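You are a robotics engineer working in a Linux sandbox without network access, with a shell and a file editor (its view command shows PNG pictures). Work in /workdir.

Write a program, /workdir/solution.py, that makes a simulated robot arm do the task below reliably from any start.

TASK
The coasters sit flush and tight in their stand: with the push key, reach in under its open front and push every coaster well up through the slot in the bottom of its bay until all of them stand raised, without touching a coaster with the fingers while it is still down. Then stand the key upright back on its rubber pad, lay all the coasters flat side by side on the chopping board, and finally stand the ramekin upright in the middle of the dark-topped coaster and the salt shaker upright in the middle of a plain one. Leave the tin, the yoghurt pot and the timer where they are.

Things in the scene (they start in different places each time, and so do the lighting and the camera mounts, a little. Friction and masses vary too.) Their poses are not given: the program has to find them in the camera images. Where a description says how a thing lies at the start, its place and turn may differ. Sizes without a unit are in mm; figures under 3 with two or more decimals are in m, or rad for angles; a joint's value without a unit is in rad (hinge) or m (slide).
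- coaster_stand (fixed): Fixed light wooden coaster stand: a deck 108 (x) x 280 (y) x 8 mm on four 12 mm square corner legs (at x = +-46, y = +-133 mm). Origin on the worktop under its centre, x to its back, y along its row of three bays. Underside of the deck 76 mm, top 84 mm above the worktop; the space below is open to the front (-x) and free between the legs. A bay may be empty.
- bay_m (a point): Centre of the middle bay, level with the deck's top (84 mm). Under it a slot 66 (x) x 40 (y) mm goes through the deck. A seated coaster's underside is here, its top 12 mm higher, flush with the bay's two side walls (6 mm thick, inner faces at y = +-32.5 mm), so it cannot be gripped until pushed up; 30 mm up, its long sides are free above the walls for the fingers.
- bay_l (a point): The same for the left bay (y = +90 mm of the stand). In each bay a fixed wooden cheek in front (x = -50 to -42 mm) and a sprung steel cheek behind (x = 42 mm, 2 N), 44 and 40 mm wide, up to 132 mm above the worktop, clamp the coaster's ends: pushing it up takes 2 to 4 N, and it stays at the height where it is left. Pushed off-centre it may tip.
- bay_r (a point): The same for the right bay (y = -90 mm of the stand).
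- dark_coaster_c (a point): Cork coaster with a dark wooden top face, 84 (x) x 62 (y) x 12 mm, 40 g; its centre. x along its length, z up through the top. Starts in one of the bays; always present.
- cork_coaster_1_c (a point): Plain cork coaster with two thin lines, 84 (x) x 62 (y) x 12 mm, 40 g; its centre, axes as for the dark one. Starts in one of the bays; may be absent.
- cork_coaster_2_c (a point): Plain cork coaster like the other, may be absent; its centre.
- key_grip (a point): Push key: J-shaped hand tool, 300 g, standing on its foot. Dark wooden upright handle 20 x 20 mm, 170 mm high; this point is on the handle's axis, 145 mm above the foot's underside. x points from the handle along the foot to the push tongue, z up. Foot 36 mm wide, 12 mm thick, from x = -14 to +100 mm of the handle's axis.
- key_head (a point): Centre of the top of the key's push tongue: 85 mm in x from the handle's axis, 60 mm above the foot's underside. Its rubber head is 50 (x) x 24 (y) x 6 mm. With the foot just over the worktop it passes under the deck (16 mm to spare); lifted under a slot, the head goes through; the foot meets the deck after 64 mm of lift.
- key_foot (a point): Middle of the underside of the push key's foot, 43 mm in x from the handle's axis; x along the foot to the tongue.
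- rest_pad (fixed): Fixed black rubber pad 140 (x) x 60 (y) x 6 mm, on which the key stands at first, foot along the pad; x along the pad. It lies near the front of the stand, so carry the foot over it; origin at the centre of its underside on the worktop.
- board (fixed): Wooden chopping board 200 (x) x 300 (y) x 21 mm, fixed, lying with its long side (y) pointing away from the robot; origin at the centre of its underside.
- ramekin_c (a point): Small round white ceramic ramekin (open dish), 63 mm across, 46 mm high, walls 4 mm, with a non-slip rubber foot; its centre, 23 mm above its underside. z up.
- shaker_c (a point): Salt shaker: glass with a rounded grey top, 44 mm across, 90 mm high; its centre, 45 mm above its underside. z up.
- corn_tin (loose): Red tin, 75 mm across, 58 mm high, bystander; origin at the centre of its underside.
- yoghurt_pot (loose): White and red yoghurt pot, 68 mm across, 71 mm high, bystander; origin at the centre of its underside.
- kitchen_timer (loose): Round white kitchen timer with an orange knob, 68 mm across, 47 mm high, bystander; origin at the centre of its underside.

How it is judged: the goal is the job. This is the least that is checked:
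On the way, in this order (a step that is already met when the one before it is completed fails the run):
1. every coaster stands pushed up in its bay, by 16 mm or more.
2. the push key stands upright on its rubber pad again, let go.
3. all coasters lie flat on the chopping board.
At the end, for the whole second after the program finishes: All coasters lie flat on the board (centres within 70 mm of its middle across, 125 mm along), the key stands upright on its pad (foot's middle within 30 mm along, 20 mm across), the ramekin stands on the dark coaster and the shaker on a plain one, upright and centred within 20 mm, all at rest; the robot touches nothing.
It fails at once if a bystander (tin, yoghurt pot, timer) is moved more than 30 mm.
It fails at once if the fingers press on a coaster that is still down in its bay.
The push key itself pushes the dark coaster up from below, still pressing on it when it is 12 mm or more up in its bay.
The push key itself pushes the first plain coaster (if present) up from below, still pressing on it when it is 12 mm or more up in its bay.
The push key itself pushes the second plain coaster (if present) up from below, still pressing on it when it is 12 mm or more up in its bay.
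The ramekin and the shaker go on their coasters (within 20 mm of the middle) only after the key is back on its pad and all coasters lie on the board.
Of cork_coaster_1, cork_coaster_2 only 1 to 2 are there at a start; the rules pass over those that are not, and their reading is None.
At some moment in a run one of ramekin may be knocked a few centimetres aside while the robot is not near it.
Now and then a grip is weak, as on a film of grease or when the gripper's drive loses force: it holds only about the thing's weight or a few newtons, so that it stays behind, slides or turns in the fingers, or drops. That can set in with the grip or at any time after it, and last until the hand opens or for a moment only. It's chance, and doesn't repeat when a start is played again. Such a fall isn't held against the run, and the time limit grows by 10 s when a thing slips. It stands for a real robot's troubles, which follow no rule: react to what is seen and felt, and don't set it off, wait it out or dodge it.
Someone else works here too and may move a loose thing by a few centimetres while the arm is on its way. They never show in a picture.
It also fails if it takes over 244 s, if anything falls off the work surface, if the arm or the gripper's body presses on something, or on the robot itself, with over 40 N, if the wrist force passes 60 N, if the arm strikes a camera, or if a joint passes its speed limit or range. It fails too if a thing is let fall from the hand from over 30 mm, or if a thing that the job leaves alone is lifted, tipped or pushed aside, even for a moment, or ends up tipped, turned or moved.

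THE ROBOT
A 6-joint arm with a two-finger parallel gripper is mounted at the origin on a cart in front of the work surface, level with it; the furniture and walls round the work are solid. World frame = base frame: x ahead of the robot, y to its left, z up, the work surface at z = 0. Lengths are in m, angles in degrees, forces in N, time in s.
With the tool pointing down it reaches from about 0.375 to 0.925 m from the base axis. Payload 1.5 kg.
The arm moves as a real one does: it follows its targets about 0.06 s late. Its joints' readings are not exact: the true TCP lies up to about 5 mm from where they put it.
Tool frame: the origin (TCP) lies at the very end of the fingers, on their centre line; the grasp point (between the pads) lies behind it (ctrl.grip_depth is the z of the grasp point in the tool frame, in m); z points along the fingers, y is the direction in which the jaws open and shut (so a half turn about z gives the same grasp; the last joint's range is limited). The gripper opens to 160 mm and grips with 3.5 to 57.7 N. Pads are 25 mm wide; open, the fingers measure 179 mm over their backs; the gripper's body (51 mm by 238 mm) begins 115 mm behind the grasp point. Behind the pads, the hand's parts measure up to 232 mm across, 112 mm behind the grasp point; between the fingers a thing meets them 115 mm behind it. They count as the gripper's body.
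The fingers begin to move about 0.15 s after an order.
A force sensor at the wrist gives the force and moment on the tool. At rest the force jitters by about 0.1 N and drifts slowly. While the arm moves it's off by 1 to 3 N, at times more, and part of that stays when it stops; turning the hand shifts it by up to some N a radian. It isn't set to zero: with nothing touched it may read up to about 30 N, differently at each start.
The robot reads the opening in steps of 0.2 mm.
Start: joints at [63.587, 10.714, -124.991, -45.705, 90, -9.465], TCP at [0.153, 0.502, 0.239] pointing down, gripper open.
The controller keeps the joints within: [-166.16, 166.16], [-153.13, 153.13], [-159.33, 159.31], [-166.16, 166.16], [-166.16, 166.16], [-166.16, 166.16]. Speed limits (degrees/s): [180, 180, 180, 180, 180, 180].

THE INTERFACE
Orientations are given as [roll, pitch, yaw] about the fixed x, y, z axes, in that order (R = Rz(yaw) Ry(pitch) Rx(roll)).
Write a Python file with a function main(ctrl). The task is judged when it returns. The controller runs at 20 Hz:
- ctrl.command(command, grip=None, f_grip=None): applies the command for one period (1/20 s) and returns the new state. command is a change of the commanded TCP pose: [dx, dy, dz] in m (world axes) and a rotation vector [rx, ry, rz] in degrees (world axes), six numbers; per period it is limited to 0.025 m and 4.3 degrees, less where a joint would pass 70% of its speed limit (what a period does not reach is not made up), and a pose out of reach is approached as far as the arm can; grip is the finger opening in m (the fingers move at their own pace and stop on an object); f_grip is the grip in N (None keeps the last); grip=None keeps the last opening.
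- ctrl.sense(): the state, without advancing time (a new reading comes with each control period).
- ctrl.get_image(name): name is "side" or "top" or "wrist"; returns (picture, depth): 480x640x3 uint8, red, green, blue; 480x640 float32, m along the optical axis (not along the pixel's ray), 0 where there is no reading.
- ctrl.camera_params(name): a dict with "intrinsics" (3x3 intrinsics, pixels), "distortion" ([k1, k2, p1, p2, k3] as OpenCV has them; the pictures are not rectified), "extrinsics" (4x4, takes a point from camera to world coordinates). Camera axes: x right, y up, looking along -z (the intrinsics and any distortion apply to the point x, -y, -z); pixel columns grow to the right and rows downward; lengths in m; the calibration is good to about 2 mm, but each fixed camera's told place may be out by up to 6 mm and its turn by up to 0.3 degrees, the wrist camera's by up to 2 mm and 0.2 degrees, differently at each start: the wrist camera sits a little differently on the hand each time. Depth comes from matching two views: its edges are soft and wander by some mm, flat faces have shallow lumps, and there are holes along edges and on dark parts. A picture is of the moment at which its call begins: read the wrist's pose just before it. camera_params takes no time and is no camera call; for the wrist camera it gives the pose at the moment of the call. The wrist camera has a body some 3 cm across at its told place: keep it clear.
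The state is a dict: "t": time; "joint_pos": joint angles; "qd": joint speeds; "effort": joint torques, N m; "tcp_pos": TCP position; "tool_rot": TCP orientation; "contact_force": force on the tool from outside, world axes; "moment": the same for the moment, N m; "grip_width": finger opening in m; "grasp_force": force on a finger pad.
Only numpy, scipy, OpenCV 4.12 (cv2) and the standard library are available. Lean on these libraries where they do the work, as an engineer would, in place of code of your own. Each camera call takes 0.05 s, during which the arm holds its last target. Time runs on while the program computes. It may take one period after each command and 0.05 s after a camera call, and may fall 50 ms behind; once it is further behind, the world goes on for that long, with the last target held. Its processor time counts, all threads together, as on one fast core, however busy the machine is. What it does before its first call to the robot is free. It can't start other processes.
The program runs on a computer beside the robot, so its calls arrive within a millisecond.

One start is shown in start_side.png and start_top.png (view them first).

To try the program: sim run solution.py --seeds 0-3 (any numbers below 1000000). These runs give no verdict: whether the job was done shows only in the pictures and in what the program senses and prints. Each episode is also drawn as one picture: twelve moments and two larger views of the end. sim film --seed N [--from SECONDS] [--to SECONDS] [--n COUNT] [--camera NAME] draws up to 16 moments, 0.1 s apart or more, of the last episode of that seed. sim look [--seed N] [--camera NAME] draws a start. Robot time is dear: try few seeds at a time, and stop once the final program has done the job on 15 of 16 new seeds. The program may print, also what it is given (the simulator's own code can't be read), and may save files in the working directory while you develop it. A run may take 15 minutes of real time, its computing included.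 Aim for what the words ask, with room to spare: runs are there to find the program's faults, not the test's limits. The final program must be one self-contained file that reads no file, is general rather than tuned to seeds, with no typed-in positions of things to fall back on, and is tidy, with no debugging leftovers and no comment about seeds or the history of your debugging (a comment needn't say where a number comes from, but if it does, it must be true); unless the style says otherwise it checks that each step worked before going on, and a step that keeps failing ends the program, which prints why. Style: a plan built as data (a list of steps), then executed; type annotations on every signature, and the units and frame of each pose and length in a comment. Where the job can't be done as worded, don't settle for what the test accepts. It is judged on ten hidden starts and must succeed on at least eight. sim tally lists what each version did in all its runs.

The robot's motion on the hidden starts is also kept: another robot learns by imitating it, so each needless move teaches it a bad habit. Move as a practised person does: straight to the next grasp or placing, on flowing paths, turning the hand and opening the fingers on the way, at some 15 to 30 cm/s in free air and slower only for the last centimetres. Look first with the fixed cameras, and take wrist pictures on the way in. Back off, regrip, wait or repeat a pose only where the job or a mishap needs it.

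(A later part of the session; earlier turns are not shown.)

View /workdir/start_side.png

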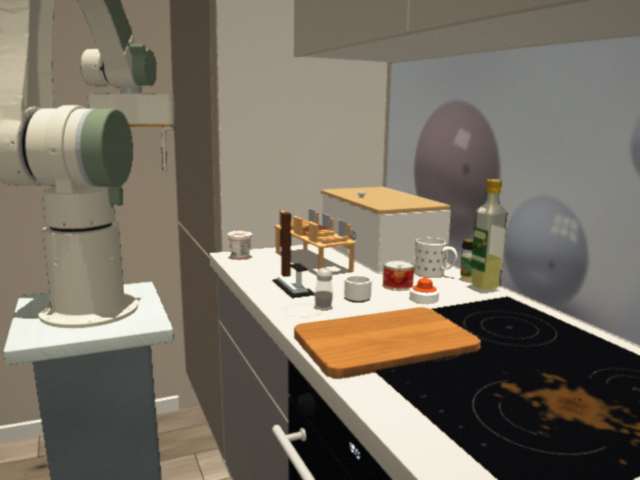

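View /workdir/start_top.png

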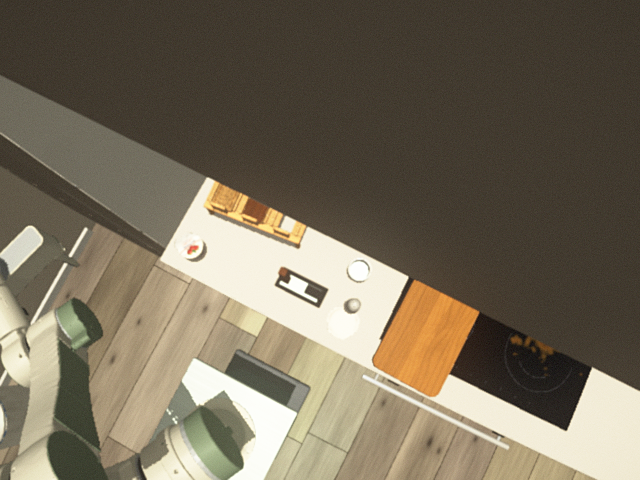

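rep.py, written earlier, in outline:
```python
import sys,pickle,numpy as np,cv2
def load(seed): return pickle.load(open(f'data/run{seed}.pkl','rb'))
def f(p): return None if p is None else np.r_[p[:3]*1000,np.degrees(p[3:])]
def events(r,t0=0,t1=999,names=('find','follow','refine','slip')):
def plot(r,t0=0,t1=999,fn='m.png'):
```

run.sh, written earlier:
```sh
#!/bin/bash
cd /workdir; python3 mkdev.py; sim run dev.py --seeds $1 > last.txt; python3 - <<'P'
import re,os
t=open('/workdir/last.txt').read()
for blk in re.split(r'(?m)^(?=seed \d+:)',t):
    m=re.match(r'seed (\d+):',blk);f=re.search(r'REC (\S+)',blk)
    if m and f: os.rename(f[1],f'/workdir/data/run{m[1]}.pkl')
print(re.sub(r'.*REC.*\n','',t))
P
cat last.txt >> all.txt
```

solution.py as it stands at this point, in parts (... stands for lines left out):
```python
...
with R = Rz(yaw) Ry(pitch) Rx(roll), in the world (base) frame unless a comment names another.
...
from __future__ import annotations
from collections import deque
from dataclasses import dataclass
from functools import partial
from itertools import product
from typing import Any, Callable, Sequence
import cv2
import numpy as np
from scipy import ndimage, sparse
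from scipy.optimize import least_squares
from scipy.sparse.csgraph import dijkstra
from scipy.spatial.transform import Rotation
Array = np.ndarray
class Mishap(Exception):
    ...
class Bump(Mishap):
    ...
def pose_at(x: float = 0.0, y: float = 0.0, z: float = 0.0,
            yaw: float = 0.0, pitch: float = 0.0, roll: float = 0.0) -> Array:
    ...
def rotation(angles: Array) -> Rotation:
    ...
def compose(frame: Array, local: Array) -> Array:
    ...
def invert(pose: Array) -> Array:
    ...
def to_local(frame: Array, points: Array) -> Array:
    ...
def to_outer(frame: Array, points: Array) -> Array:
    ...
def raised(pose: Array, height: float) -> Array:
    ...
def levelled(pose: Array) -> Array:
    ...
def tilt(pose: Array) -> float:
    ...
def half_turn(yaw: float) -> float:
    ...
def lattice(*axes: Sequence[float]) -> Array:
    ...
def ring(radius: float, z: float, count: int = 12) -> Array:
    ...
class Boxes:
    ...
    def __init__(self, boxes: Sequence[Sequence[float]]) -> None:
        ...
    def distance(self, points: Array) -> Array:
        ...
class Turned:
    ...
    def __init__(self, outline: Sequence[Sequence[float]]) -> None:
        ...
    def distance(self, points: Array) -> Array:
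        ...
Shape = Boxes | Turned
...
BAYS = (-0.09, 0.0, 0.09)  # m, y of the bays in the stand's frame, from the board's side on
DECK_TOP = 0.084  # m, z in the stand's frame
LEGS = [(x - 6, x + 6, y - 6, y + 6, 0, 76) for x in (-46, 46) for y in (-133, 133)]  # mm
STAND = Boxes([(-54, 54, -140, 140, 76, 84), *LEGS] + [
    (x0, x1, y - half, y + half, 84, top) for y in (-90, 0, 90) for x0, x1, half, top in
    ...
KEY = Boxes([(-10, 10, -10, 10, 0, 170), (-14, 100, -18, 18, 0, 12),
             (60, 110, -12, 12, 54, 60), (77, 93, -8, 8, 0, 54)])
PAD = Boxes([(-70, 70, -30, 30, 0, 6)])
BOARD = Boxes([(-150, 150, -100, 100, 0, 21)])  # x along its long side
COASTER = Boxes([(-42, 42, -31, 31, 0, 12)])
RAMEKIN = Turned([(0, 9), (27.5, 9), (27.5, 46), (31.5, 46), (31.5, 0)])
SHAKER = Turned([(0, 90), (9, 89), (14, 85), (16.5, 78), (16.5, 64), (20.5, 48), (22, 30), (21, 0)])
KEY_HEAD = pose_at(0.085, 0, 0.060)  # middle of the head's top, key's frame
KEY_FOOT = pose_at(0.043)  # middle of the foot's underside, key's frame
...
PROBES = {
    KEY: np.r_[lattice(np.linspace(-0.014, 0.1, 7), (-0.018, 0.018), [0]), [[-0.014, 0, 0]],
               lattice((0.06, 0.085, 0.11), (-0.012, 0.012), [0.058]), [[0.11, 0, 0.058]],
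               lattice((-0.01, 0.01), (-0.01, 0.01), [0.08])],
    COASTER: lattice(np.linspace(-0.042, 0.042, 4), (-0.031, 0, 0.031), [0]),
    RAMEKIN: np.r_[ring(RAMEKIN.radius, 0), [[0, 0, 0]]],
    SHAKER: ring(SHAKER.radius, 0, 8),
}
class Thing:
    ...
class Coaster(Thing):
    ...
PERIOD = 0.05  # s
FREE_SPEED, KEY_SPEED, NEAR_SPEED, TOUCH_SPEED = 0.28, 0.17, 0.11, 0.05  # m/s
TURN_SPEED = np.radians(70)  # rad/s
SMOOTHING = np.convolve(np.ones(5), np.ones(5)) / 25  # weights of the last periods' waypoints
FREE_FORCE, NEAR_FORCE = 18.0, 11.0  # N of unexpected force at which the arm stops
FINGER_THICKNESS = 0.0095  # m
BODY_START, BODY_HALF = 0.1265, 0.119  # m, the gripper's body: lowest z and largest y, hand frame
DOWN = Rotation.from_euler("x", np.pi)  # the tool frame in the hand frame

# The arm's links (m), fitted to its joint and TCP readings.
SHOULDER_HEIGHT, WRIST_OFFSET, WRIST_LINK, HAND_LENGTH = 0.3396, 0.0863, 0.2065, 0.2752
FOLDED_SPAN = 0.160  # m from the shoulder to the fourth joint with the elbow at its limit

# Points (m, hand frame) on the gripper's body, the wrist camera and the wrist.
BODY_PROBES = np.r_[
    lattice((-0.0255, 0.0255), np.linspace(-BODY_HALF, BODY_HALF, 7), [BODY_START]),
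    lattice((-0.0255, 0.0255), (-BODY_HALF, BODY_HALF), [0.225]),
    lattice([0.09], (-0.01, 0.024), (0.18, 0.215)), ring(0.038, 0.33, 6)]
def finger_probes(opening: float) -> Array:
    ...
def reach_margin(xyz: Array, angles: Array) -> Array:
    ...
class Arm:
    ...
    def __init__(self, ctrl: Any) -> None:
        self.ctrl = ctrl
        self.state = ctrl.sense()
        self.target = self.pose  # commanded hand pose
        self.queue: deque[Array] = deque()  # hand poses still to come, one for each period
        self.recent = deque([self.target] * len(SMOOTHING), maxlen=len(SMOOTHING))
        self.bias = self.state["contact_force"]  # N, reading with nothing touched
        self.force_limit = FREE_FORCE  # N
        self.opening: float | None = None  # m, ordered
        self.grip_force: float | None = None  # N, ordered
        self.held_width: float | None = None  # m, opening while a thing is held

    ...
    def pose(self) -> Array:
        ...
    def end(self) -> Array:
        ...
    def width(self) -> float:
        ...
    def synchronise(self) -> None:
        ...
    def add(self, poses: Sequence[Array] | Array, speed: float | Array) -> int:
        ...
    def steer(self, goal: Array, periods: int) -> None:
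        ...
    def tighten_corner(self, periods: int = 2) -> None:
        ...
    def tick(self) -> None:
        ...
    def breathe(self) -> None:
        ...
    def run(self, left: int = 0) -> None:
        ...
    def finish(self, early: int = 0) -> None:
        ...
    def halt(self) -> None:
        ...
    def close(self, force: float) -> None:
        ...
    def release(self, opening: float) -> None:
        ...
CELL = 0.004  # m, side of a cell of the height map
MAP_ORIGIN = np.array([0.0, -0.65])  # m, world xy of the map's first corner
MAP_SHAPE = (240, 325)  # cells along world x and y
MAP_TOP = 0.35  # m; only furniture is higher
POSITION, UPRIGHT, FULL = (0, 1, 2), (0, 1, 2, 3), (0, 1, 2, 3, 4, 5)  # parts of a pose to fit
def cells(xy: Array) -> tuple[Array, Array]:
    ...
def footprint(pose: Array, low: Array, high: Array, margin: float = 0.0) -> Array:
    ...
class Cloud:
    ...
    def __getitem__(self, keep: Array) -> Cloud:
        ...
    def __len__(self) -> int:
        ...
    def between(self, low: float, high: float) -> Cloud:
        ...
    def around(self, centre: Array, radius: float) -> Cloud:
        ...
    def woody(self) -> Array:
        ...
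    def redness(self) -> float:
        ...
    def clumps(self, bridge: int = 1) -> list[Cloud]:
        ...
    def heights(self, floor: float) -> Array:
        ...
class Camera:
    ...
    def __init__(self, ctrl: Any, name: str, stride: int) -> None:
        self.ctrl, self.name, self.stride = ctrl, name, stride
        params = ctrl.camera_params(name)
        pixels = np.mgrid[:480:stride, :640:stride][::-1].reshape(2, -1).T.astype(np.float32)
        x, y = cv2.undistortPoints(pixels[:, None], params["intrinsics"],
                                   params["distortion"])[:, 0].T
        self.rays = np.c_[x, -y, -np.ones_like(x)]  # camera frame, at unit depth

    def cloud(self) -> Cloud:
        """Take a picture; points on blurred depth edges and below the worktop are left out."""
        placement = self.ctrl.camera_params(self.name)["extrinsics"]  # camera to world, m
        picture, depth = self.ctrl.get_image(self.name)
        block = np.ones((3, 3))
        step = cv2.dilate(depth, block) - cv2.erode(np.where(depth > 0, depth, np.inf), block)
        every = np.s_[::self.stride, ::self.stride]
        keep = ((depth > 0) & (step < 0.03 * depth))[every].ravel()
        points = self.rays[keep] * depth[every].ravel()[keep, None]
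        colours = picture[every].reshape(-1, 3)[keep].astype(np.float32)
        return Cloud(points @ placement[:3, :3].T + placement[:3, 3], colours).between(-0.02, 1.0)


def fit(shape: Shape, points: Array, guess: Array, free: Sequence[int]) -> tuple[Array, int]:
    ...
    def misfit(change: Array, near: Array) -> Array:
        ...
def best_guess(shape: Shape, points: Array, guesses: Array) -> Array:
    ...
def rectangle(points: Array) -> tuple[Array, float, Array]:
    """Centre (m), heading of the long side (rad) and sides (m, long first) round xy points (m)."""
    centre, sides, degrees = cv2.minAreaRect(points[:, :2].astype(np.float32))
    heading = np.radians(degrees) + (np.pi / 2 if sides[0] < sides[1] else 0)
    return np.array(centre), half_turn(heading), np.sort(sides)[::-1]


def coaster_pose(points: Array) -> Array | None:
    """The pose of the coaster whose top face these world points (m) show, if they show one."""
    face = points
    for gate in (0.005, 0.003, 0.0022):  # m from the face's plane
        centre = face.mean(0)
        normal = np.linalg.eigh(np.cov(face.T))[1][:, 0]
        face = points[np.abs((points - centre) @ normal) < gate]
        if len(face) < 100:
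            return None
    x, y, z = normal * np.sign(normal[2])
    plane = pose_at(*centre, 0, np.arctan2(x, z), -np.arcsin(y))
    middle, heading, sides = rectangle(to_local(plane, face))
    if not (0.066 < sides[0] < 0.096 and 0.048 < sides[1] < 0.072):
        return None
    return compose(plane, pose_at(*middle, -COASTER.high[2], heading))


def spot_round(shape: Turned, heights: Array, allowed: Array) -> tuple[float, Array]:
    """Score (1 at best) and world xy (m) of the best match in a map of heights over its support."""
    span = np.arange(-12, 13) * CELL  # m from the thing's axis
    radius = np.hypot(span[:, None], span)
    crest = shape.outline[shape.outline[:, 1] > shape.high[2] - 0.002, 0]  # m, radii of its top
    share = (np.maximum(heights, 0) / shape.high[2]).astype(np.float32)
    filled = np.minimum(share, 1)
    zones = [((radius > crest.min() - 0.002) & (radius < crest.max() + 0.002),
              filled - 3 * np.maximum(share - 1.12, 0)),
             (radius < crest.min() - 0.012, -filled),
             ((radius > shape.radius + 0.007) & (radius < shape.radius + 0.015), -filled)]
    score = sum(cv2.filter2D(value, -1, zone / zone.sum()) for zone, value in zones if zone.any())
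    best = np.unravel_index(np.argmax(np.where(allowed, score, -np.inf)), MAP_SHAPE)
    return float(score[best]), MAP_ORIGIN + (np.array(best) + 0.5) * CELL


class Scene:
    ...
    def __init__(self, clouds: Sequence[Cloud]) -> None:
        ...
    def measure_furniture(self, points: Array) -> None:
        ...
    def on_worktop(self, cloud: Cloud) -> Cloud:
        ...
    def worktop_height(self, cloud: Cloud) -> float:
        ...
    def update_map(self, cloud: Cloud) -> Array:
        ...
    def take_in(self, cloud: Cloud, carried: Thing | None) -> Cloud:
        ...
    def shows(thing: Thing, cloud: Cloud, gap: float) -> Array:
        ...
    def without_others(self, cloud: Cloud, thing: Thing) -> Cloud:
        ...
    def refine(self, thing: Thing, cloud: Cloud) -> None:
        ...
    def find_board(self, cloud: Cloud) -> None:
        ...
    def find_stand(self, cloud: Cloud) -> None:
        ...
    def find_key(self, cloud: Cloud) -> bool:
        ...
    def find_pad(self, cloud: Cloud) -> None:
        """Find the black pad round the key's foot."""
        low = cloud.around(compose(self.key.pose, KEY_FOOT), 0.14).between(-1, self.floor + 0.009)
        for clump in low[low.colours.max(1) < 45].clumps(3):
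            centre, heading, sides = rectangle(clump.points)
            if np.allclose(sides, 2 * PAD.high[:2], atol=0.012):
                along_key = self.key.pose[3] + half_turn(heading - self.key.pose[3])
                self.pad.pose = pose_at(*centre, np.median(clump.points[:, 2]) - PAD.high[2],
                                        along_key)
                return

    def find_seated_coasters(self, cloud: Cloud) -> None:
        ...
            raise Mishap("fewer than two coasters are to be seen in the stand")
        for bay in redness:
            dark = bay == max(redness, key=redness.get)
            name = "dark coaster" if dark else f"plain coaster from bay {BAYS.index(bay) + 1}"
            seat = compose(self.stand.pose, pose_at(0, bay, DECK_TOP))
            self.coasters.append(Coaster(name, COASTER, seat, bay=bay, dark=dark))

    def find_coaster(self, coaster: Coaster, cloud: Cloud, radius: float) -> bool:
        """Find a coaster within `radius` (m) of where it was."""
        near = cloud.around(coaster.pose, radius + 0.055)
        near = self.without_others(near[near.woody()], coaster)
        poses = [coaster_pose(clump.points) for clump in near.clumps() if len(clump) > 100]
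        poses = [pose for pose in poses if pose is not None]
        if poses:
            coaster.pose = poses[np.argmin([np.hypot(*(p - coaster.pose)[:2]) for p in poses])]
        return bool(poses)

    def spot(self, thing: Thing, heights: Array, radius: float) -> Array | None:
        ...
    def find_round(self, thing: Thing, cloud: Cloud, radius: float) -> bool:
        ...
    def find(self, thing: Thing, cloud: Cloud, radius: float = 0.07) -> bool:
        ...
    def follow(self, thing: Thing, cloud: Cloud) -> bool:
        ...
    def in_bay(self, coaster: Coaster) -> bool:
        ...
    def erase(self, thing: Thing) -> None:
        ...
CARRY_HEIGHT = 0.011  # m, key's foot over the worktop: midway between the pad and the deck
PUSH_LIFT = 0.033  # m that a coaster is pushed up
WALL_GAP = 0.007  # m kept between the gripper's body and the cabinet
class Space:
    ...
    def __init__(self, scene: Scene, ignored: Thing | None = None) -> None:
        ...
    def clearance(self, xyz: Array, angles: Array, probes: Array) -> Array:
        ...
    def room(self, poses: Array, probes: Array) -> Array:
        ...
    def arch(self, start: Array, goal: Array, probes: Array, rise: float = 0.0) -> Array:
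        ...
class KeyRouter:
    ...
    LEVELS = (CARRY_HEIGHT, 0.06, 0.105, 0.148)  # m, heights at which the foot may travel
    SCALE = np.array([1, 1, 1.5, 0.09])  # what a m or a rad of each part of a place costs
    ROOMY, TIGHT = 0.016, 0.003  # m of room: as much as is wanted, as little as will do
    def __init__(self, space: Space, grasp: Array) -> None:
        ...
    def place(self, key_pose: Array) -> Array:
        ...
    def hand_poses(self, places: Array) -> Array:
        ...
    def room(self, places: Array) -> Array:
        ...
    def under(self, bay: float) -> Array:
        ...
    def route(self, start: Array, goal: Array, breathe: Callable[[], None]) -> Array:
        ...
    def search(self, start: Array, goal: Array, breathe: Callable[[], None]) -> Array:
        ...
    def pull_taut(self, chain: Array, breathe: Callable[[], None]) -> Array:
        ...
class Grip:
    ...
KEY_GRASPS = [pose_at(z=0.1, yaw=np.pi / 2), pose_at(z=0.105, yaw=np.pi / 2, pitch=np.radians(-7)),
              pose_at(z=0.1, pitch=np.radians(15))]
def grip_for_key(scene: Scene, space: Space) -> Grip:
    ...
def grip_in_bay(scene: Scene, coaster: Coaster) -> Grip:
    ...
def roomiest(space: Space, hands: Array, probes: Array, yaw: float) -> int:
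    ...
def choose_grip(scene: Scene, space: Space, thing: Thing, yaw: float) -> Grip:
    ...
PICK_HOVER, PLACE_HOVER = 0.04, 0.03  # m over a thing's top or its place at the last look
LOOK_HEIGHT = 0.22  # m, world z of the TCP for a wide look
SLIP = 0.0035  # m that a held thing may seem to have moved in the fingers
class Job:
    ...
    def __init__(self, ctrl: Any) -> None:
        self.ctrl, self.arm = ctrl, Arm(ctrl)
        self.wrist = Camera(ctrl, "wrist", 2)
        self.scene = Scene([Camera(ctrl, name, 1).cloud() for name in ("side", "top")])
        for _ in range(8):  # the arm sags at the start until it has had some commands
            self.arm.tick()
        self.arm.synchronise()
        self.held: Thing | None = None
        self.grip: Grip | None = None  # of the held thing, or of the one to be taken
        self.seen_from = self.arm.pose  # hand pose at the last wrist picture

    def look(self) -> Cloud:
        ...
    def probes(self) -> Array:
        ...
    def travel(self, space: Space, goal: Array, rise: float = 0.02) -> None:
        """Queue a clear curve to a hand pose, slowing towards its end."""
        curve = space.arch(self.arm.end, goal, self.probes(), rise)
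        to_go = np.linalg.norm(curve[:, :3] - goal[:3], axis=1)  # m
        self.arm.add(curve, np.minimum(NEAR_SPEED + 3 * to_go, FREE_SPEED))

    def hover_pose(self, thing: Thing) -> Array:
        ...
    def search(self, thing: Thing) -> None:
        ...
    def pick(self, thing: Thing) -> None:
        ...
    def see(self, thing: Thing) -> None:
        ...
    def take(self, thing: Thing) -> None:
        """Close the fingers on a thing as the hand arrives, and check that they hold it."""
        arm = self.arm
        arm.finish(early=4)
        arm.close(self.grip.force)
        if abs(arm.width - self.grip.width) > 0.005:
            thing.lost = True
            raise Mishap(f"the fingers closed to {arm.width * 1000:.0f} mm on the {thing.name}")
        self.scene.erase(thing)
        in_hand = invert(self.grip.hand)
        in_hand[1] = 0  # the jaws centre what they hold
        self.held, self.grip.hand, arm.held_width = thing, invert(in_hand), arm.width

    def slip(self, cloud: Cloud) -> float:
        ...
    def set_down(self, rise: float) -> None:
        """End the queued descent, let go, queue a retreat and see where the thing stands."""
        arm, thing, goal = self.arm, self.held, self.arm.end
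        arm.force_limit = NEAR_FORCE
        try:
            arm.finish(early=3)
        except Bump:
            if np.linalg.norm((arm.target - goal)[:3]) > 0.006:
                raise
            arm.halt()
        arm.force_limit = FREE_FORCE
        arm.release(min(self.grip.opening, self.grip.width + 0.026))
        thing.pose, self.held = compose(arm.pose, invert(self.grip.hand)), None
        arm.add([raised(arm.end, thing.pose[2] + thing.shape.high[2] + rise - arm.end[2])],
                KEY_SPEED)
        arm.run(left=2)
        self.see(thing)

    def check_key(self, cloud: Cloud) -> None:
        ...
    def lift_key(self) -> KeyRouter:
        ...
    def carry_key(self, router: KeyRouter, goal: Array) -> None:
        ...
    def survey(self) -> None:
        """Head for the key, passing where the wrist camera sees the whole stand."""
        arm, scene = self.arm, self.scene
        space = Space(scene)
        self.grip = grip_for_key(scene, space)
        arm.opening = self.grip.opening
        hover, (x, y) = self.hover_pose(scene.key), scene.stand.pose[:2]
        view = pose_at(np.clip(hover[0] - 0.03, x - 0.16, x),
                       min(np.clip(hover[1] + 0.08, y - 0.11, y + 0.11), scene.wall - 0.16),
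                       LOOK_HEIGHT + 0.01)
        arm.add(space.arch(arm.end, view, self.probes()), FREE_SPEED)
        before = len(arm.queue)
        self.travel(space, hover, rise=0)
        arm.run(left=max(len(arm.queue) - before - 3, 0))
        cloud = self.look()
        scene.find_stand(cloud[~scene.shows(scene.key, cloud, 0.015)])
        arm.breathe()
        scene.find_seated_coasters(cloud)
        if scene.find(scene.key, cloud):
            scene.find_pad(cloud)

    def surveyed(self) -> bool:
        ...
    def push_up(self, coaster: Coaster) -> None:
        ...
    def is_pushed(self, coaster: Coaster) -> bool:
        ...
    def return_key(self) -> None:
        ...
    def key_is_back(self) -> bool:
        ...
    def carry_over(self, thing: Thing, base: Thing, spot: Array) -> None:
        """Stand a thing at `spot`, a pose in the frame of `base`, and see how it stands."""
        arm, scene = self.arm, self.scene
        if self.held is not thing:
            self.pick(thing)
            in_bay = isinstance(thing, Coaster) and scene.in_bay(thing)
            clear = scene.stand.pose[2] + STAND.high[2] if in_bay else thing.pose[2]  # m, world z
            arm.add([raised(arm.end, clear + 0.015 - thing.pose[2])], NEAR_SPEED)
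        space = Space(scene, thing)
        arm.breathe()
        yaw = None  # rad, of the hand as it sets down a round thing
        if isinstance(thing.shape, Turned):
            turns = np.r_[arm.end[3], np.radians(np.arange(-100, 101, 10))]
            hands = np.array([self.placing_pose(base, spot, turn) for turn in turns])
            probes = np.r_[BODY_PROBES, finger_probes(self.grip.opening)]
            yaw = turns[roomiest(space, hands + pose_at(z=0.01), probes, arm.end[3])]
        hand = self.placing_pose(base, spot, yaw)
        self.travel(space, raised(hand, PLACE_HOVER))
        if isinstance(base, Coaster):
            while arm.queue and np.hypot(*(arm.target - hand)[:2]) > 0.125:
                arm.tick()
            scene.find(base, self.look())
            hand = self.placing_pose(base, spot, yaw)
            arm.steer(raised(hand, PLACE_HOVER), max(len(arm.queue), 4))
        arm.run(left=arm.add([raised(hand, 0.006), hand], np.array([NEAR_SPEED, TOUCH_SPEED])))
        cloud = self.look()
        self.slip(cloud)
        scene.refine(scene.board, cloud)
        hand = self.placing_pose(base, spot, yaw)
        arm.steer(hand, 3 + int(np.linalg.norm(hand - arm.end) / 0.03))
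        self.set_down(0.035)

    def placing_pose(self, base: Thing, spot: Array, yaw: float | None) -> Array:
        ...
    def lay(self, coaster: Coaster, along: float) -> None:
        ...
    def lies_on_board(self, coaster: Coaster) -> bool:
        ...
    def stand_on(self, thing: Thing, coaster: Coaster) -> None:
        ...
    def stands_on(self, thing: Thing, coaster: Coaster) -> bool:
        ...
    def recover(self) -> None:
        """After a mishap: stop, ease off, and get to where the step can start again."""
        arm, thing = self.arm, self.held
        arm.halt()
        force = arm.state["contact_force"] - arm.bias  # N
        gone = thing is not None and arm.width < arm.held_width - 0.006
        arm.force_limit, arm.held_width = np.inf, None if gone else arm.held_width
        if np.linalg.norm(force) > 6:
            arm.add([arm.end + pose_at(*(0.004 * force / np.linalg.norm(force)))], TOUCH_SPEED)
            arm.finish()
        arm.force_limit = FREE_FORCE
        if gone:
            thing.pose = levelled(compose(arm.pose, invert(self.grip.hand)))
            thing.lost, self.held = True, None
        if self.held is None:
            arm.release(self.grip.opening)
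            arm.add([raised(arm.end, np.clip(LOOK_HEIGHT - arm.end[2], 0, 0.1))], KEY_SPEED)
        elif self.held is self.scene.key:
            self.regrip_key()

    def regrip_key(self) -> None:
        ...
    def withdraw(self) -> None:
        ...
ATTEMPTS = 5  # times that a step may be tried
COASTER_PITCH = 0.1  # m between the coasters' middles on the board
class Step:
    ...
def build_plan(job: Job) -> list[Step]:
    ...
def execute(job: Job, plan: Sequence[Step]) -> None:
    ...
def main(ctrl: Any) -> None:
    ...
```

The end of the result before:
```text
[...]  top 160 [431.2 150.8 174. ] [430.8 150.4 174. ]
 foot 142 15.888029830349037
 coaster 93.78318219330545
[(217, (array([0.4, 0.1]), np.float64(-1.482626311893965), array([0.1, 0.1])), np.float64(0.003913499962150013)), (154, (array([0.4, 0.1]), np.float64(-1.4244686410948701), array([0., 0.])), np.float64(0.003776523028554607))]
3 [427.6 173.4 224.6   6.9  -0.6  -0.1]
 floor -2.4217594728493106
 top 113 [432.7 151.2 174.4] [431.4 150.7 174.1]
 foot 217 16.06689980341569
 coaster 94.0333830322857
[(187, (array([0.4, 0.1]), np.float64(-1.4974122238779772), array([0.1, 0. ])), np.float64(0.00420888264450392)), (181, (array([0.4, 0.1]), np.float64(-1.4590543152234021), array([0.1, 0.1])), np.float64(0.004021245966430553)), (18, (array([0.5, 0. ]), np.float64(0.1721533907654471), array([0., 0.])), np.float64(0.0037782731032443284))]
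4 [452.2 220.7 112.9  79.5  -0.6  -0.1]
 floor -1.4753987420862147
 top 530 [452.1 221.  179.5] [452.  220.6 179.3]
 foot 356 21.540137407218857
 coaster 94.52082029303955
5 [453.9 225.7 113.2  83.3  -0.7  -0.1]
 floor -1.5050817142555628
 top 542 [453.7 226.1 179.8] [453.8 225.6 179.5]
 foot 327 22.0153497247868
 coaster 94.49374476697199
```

```bash
cd /workdir; cat > lib.py <<'E'
from rep import *
import solution as S
from scipy.spatial.transform import Rotation as Ro
class M:
    def __init__(s,p): s.p=p
    def camera_params(s,n): return s.p[2]
    def get_image(s,n): return s.p[3],s.p[4]
def cl(r,i): return S.Camera(M(r['pics'][i]),r['pics'][i][0],2 if r['pics'][i][0]=='wrist' else 1).cloud()
def hand(st): return np.r_[st['tcp_pos'],(Ro.from_euler('xyz',st['tool_rot'],degrees=True)*S.DOWN).as_euler('ZYX')]
E
python3 -c "
from lib import *
r=load(2)
np.set_printoptions(precision=2)
for c in r['cmd'][:22]: print(round(c[3]['t'],2),f(hand(c[3])),c[0],c[1])
"
```

```text
0.47 [152.07 500.26 234.48  73.05   0.64   0.11] [0. 0. 0. 0. 0. 0.] None
0.52 [152.06 500.26 234.46  73.05   0.64   0.11] [0. 0. 0. 0. 0. 0.] None
0.57 [152.08 500.25 234.48  73.05   0.64   0.11] [0. 0. 0. 0. 0. 0.] None
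0.62 [152.06 500.26 234.48  73.05   0.64   0.11] [0. 0. 0. 0. 0. 0.] None
0.67 [152.07 500.27 234.5   73.05   0.63   0.11] [0. 0. 0. 0. 0. 0.] None
0.72 [152.05 500.27 234.49  73.05   0.63   0.11] [0. 0. 0. 0. 0. 0.] None
0.77 [152.09 500.28 234.5   73.05   0.63   0.11] [0. 0. 0. 0. 0. 0.] None
0.82 [152.06 500.28 234.49  73.05   0.64   0.11] [0. 0. 0. 0. 0. 0.] None
0.87 [152.05 500.29 234.52  73.06   0.63   0.11] [ 0.   -0.   -0.    0.   -0.   -0.08] 0.034
0.92 [152.04 500.18 234.6   72.99   0.63   0.12] [ 0.   -0.   -0.    0.   -0.   -0.25] 0.034
0.97 [152.26 499.39 235.27  72.75   0.51   0.1 ] [ 0.   -0.   -0.    0.   -0.   -0.51] 0.034
1.02 [152.75 496.96 236.16  72.25   0.34   0.08] [ 0.   -0.01 -0.    0.01 -0.   -0.86] 0.034
1.07 [153.32 491.91 236.7   71.41   0.24   0.06] [ 0.   -0.01 -0.    0.01 -0.01 -1.29] 0.034
1.12 [154.02 483.87 236.91  70.17   0.2    0.05] [ 0.   -0.01 -0.    0.01 -0.01 -1.66] 0.034
1.17 [155.02 473.36 236.87  68.56   0.19   0.04] [ 0.   -0.01 -0.    0.01 -0.01 -1.95] 0.034
1.22 [156.43 461.03 236.77  66.65   0.19   0.04] [ 0.   -0.01 -0.    0.02 -0.01 -2.16] 0.034
1.27 [158.35 447.64 236.74  64.52   0.18   0.03] [ 0.   -0.01 -0.    0.02 -0.01 -2.3 ] 0.034
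1.32 [160.82 433.76 236.76  62.25   0.15   0.02] [ 0.   -0.01 -0.    0.02 -0.01 -2.35] 0.034
1.37 [163.82 420.01 236.82  59.91   0.11   0.01] [ 0.   -0.01 -0.    0.02 -0.01 -2.4 ] 0.034
1.42 [167.5  406.56 236.87  57.51   0.06   0.  ] [ 0.   -0.01 -0.    0.02 -0.02 -2.45] 0.034
1.47 [171.83 393.42 236.96  55.06   0.    -0.  ] [ 0.   -0.01 -0.    0.02 -0.02 -2.5 ] 0.034
1.52 [176.77 380.52 236.97  52.56  -0.05  -0.01] [ 0.01 -0.01 -0.    0.01 -0.02 -2.55] 0.034
```

```bash
cd /workdir; cat > ed.py <<'E'
class Ed:
    def __enter__(s): s.t=open('/workdir/solution.py').read(); return s
    def __exit__(s,e,*a):
        if e is None: open('/workdir/solution.py','w').write(s.t)
    def r(s,a,b):
        assert s.t.count(a)==1,(s.t.count(a),a); s.t=s.t.replace(a,b)
    def between(s,a,b,new):
        assert s.t.count(a)==1,(s.t.count(a),a); i=s.t.index(a);j=s.t.index(b,i+1); s.t=s.t[:i]+new+s.t[j:]
E
python3 - <<'E'
from ed import Ed
with Ed() as e:
    e.r('''DOWN = Rotation''','''HOME = pose_at(0.153, 0.502, 0.239, np.radians(73.05))  # commanded hand pose at the start
DOWN = Rotation''')
    e.r("self.target = self.pose  # commanded hand pose","self.target = HOME  # commanded hand pose")
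    e.r('''        for _ in range(8):  # the arm sags at the start until it has had some commands
            self.arm.tick()
        self.arm.synchronise()
''','')
    e.r("< 45].clumps(3)","< 45].clumps(12)")
    e.r('''        in_hand = invert(self.grip.hand)
''','''        in_hand = compose(invert(arm.pose), thing.pose)
''')
    e.between('def coaster_pose(','def spot_round(','''def coaster_pose(points: Array, yaw: float, eye: Array | None) -> Array | None:
    """The pose of the coaster whose top face these world points (m) show, if they show one.

    With `eye`, the camera's position (m, world frame), the face may be hidden on its far side;
    the coaster is then taken to lie within 45 degrees of `yaw` (rad).
    """
    face = points
    for gate in (0.005, 0.003, 0.0022):  # m from the face's plane
        centre = face.mean(0)
        normal = np.linalg.eigh(np.cov(face.T))[1][:, 0]
        face = points[np.abs((points - centre) @ normal) < gate]
        if len(face) < 100:
            return None
    x, y, z = normal * np.sign(normal[2])
    plane = pose_at(*centre, 0, np.arctan2(x, z), -np.arcsin(y))
    middle, heading, sides = rectangle(to_local(plane, face))
    if eye is not None and abs(half_turn(heading - yaw)) > np.pi / 4:
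        heading, sides = half_turn(heading + np.pi / 2), sides[::-1]
    pose = compose(plane, pose_at(*middle, -COASTER.high[2], heading))
    hidden = 2 * COASTER.high[:2] - sides  # m of its length and width
    if hidden.min() < -0.011 or (hidden.max() if eye is None else hidden.min()) > 0.016:
        return None
    if eye is not None:
        away = -np.sign(to_local(pose, eye)[:2])
        pose = compose(pose, pose_at(*np.where(hidden > 0.008, away * (hidden - 0.002) / 2, 0)))
    return pose


''')
    e.between('    def find_coaster(','    def spot(','''    def find_coaster(self, coaster: Coaster, cloud: Cloud, radius: float,
                     eye: Array | None = None) -> bool:
        """Find a coaster within `radius` (m) of where it was; for `eye` see coaster_pose."""
        near = cloud.around(coaster.pose, radius + 0.055)
        near = self.without_others(near[near.woody()], coaster)
        poses = [coaster_pose(clump.points, coaster.pose[3], eye)
                 for clump in near.clumps() if len(clump) > 100]
        poses = [pose for pose in poses if pose is not None]
        if poses:
            coaster.pose = poses[np.argmin([np.hypot(*(p - coaster.pose)[:2]) for p in poses])]
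        return bool(poses)

''')
    e.r('''        if isinstance(base, Coaster):
            while arm.queue and np.hypot(*(arm.target - hand)[:2]) > 0.125:
                arm.tick()
            scene.find(base, self.look())
            hand = self.placing_pose(base, spot, yaw)
            arm.steer(raised(hand, PLACE_HOVER), max(len(arm.queue), 4))
        arm.run(left=arm.add([raised(hand, 0.006), hand], np.array([NEAR_SPEED, TOUCH_SPEED])))
        cloud = self.look()
        self.slip(cloud)
        scene.refine(scene.board, cloud)
        hand = self.placing_pose(base, spot, yaw)
        arm.steer(hand, 3 + int(np.linalg.norm(hand - arm.end) / 0.03))
''','''        arm.run(left=arm.add([raised(hand, 0.006), hand], np.array([NEAR_SPEED, TOUCH_SPEED])) - 1)
        cloud = self.look()
        self.slip(cloud)
        if isinstance(base, Coaster):
            scene.find_coaster(base, cloud, 0.05, self.wrist.eye)
        else:
            scene.refine(base, cloud)
        hand = self.placing_pose(base, spot, yaw)
        if np.linalg.norm(hand - arm.end) > 0.015:
            arm.queue.clear()
            arm.add([raised(hand, 0.02), raised(hand, 0.006), hand], TOUCH_SPEED)
        arm.steer(hand, 3)
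''')
    e.r('''        self.rays = np.c_''','''        self.eye = params["extrinsics"][:3, 3]  # m, world frame: where the last picture was taken
        self.rays = np.c_''')
    e.r('''        block = np.ones((3, 3))
''','''        self.eye = placement[:3, 3]
        block = np.ones((3, 3))
''')
    e.r("np.minimum(NEAR_SPEED + 3 * to_go, FREE_SPEED)","np.minimum(NEAR_SPEED + 2 * to_go, FREE_SPEED)")
    e.r('''        arm.add(space.arch(arm.end, view, self.probes()), FREE_SPEED)
        before = len(arm.queue)
        self.travel(space, hover, rise=0)
        arm.run(left=max(len(arm.queue) - before - 3, 0))
''','''        self.travel(space, view, rise=0)
        before = len(arm.queue)
        self.travel(space, hover, rise=0)
        arm.run(left=max(len(arm.queue) - before - 2, 0))
''')
    e.r('''        arm.force_limit = FREE_FORCE
        if gone:''','''        arm.force_limit = FREE_FORCE
        if np.linalg.norm((arm.pose - arm.target)[:3]) > 0.02:
            arm.synchronise()
        if gone:''')
E
time ./run.sh 2; python3 rep.py 2
```

View /workdir/m.png

View /workdir/m2.png

```text
seed 2: ran (47.01 s, 0.51 s of it while the program computed)
  peaks (forces smoothed over 0.04 s; joint_speed as a share of its limit): {'wrist_N': 8.22, 'joint_speed': 0.46}; upsets: ['ramekin was moved 19 mm at 17.5 s', 'ramekin knocked at 41.0 s']
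  printed:
       0.0 s  survey the stand on the way to the key
       2.2 s  push up the plain coaster from bay 3
       6.7 s  push up the plain coaster from bay 2
       9.0 s  push up the dark coaster
      11.2 s  stand the key on its pad
      14.7 s  lay the dark coaster on the board
      19.8 s  lay the plain coaster from bay 2 on the board
      26.7 s  lay the plain coaster from bay 3 on the board
      34.3 s  stand the ramekin on the dark coaster
      39.1 s  stand the shaker on the plain coaster from bay 2
      45.7 s  done
seed 2 drawn, picture: /workdir/pics/film_44_2.png
1 run

  2.23 find    pic2   key                      [429.6 149.6   3.8 -80.7   0.    0. ] d [-6.4 -0.4 -2.4 -0.1  0.   0. ] True 21ms
  2.73 find    pic3   key                      [430.1 148.8   4.2 -81.2   0.    0. ] d [ 0.5 -0.8  0.4 -0.5  0.   0. ] True 19ms
  5.78 follow  pic4   key                      [451.  218.9   9.2 -10.3   0.6  -0.1] d [ 0.2 -0.4  0.8  0.5  0.6 -0. ] True 18ms
  5.78 slip    pic4   None                     None d None 1.5 19ms
  5.78 refine  pic4   stand                    [541.9 141.4  -1.4   1.7   0.    0. ] d [ 1.8 -0.4  0.8  1.3  0.   0. ] None 56ms
  6.78 find    pic5   plain coaster from bay 3 [538.3 232.7 114.7   0.9   0.2  -0.1] d [-1.4  1.  32.9  0.5  0.2 -0.1] True 13ms
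  6.78 follow  pic5   key                      [454.  229.   55.1   2.4  -0.2  -0. ] d [-0.6 -0.4  0.8  0.7 -0.1 -0.1] True 29ms
  6.78 slip    pic5   None                     None d None 1.8 30ms
  8.03 follow  pic6   key                      [457.7 163.2  10.4   2.1   0.3  -0.1] d [ 0.6 -0.3  0.8  0.5  0.3 -0. ] True 19ms
  8.03 slip    pic6   None                     None d None 1.5 19ms
  8.03 refine  pic6   stand                    [542.3 141.6  -1.2   0.7   0.    0. ] d [ 0.4  0.1  0.2 -0.9  0.   0. ] None 31ms
  9.03 find    pic7   plain coaster from bay 2 [540.2 143.1 114.4   1.8   0.2  -0.1] d [ 0.1  1.3 32.6  1.4  0.2 -0.1] True 7ms
  9.03 follow  pic7   key                      [457.2 140.5  54.8   1.4  -0.4   0. ] d [-0.1 -0.3  0.2  0.6 -0.3  0. ] True 18ms
  9.03 slip    pic7   None                     None d None 1.3 18ms
 10.28 follow  pic8   key                      [459.3  74.7   9.9   0.6   0.4  -0.2] d [ 0.4 -0.6  0.2 -0.   0.5 -0.1] True 18ms
 10.28 slip    pic8   None                     None d None 1.3 19ms
 10.28 refine  pic8   stand                    [542.4 141.4  -0.7   0.4   0.    0. ] d [ 0.1 -0.1  0.5 -0.4  0.   0. ] None 26ms
 11.28 find    pic9   dark coaster             [541.4  53.2 114.7   1.8   0.2  -0.2] d [ 0.7  1.4 32.9  1.5  0.2 -0.2] True 7ms
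 11.28 follow  pic9   key                      [454.9  50.8  54.7   0.5   0.4   0. ] d [-2.7 -0.3 -0.3  0.2  0.5  0. ] True 17ms
 11.28 slip    pic9   None                     None d None 3.0 17ms
 13.47 follow  pic10  key                      [427.7 149.8   9.1 -75.7   0.1   0.1] d [-0.2 -1.1 -0.5 -0.6  0.1 -0.1] True 21ms
 13.47 slip    pic10  None                     None d None 2.0 22ms
 13.47 refine  pic10  stand                    [545.6 142.4  -1.3  -1.5   0.    0. ] d [ 3.2  1.  -0.6 -1.9  0.   0. ] None 43ms
 14.68 find    pic11  key                      [426.5 151.    4.7 -86.2   0.    0. ] d [-0.3 -0.1  0.8 -0.2 -0.  -0.1] True 24ms
 15.68 find    pic12  dark coaster             [542.5  53.4 115.    0.6   0.3  -0.1] d [ 1.1  0.1  0.3 -1.2  0.1  0.1] True 9ms
 15.68 refine  pic12  stand                    [544.2 142.5  -1.6  -1.7   0.    0. ] d [-1.4  0.1 -0.3 -0.2  0.   0. ] None 26ms
 18.77 follow  pic13  dark coaster             [ 505.9 -329.8   72.6    4.3   -0.    -0.6] d [ 0.3  0.  -0.   0.5 -0.  -0.6] True 8ms
 18.77 slip    pic13  None                     None d None 0.8 9ms
 18.77 refine  pic13  board                    [ 501.9 -340.6   -2.     4.6    0.     0. ] d [-2.9  0.2 -2.   0.6  0.   0. ] None 16ms
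 19.77 find    pic14  dark coaster             [ 503.5 -340.8   20.1    4.6   -0.1    0.1] d [ 1.1 -0.3  0.6  0.  -0.1  0.1] True 10ms
 19.77 refine  pic14  stand                    [544.2 142.5  -1.6  -1.7   0.    0. ] d [0. 0. 0. 0. 0. 0.] None 3ms
 22.02 find    pic15  plain coaster from bay 2 [541.4 143.3 115.    1.9   0.2  -0.1] d [ 1.2  0.2  0.6  0.1  0.  -0. ] True 11ms
 22.02 refine  pic15  stand                    [545.2 143.   -1.9  -2.2   0.    0. ] d [ 1.   0.5 -0.3 -0.4  0.   0. ] None 27ms
 25.52 follow  pic16  plain coaster from bay 2 [ 406.  -336.6   71.     4.    -0.    -0.5] d [-0.7  0.   0.1 -0.6  0.  -0.4] True 9ms
 25.52 slip    pic16  None                     None d None 1.2 10ms
 25.52 refine  pic16  board                    [ 502.  -342.6   -1.6    3.3    0.     0. ] d [ 0.1 -2.   0.3 -1.2  0.   0. ] None 17ms
 26.68 find    pic17  plain coaster from bay 2 [ 403.1 -348.6   20.     2.5   -0.1    0.1] d [ 0.6 -0.   0.7 -0.9 -0.   0.2] True 15ms
 26.68 refine  pic17  stand                    [545.2 143.   -1.9  -2.2   0.    0. ] d [0. 0. 0. 0. 0. 0.] None 3ms
 29.32 find    pic18  plain coaster from bay 3 [540.3 233.4 115.5   1.    0.1  -0.1] d [ 2.   0.6  0.8  0.1 -0.1 -0. ] True 14ms
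 29.32 refine  pic18  stand                    [544.7 142.1  -2.1  -2.    0.    0. ] d [-0.5 -0.9 -0.3  0.2  0.   0. ] None 43ms
 33.08 follow  pic19  plain coaster from bay 3 [ 600.4 -329.    72.8    3.4    0.1   -0.6] d [-0.6 -0.1 -0.2  0.   0.1 -0.7] True 8ms
 33.08 slip    pic19  None                     None d None 0.8 9ms
 33.08 refine  pic19  board                    [ 502.1 -342.6   -2.4    4.7    0.     0. ] d [ 0.1  0.  -0.7  1.4  0.   0. ] None 19ms
 34.27 find    pic20  plain coaster from bay 3 [ 600.8 -334.9   19.3    5.    -0.1    0.2] d [-1.  -0.6  0.3  0.3 -0.1  0.2] True 12ms
 34.27 refine  pic20  stand                    [544.7 142.1  -2.1  -2.    0.    0. ] d [0. 0. 0. 0. 0. 0.] None 4ms
 35.52 find    pic21  ramekin                  [ 577.9 -179.7   -1.7    0.     0.     0. ] d [-0.1  0.3 -0.5  0.   0.   0. ] True 270ms
 37.88 follow  pic22  ramekin                  [ 512.8 -321.8   74.8    0.    -0.3   -0.2] d [ 0.2  0.   0.4  0.  -0.2 -0.1] True 31ms
 37.88 slip    pic22  None                     None d None 0.5 31ms
 39.17 find    pic23  ramekin                  [ 504.2 -340.4   31.5    0.     0.     0. ] d [-0.1  0.4 -0.5 -0.   0.1  0.1] True 260ms
 40.48 find    pic24  shaker                   [ 463.1 -133.4   -1.9    0.     0.     0. ] d [ 1.1 -1.4 -0.5  0.   0.   0. ] True 185ms
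 43.33 follow  pic25  shaker                   [ 405.1 -324.6   72.5   -0.     3.     3.8] d [-2.8  4.1  0.8  0.   3.   3.9] True 34ms
 43.33 slip    pic25  None                     None d None 5.6 35ms
 45.06 find    pic26  shaker                   [ 406.1 -351.9   31.     0.     0.     0. ] d [ 3.1 -3.3 -0.4  0.1  0.   0. ] True 244ms

real	1m21.147s
user	0m0.088s
sys	0m0.032s
```

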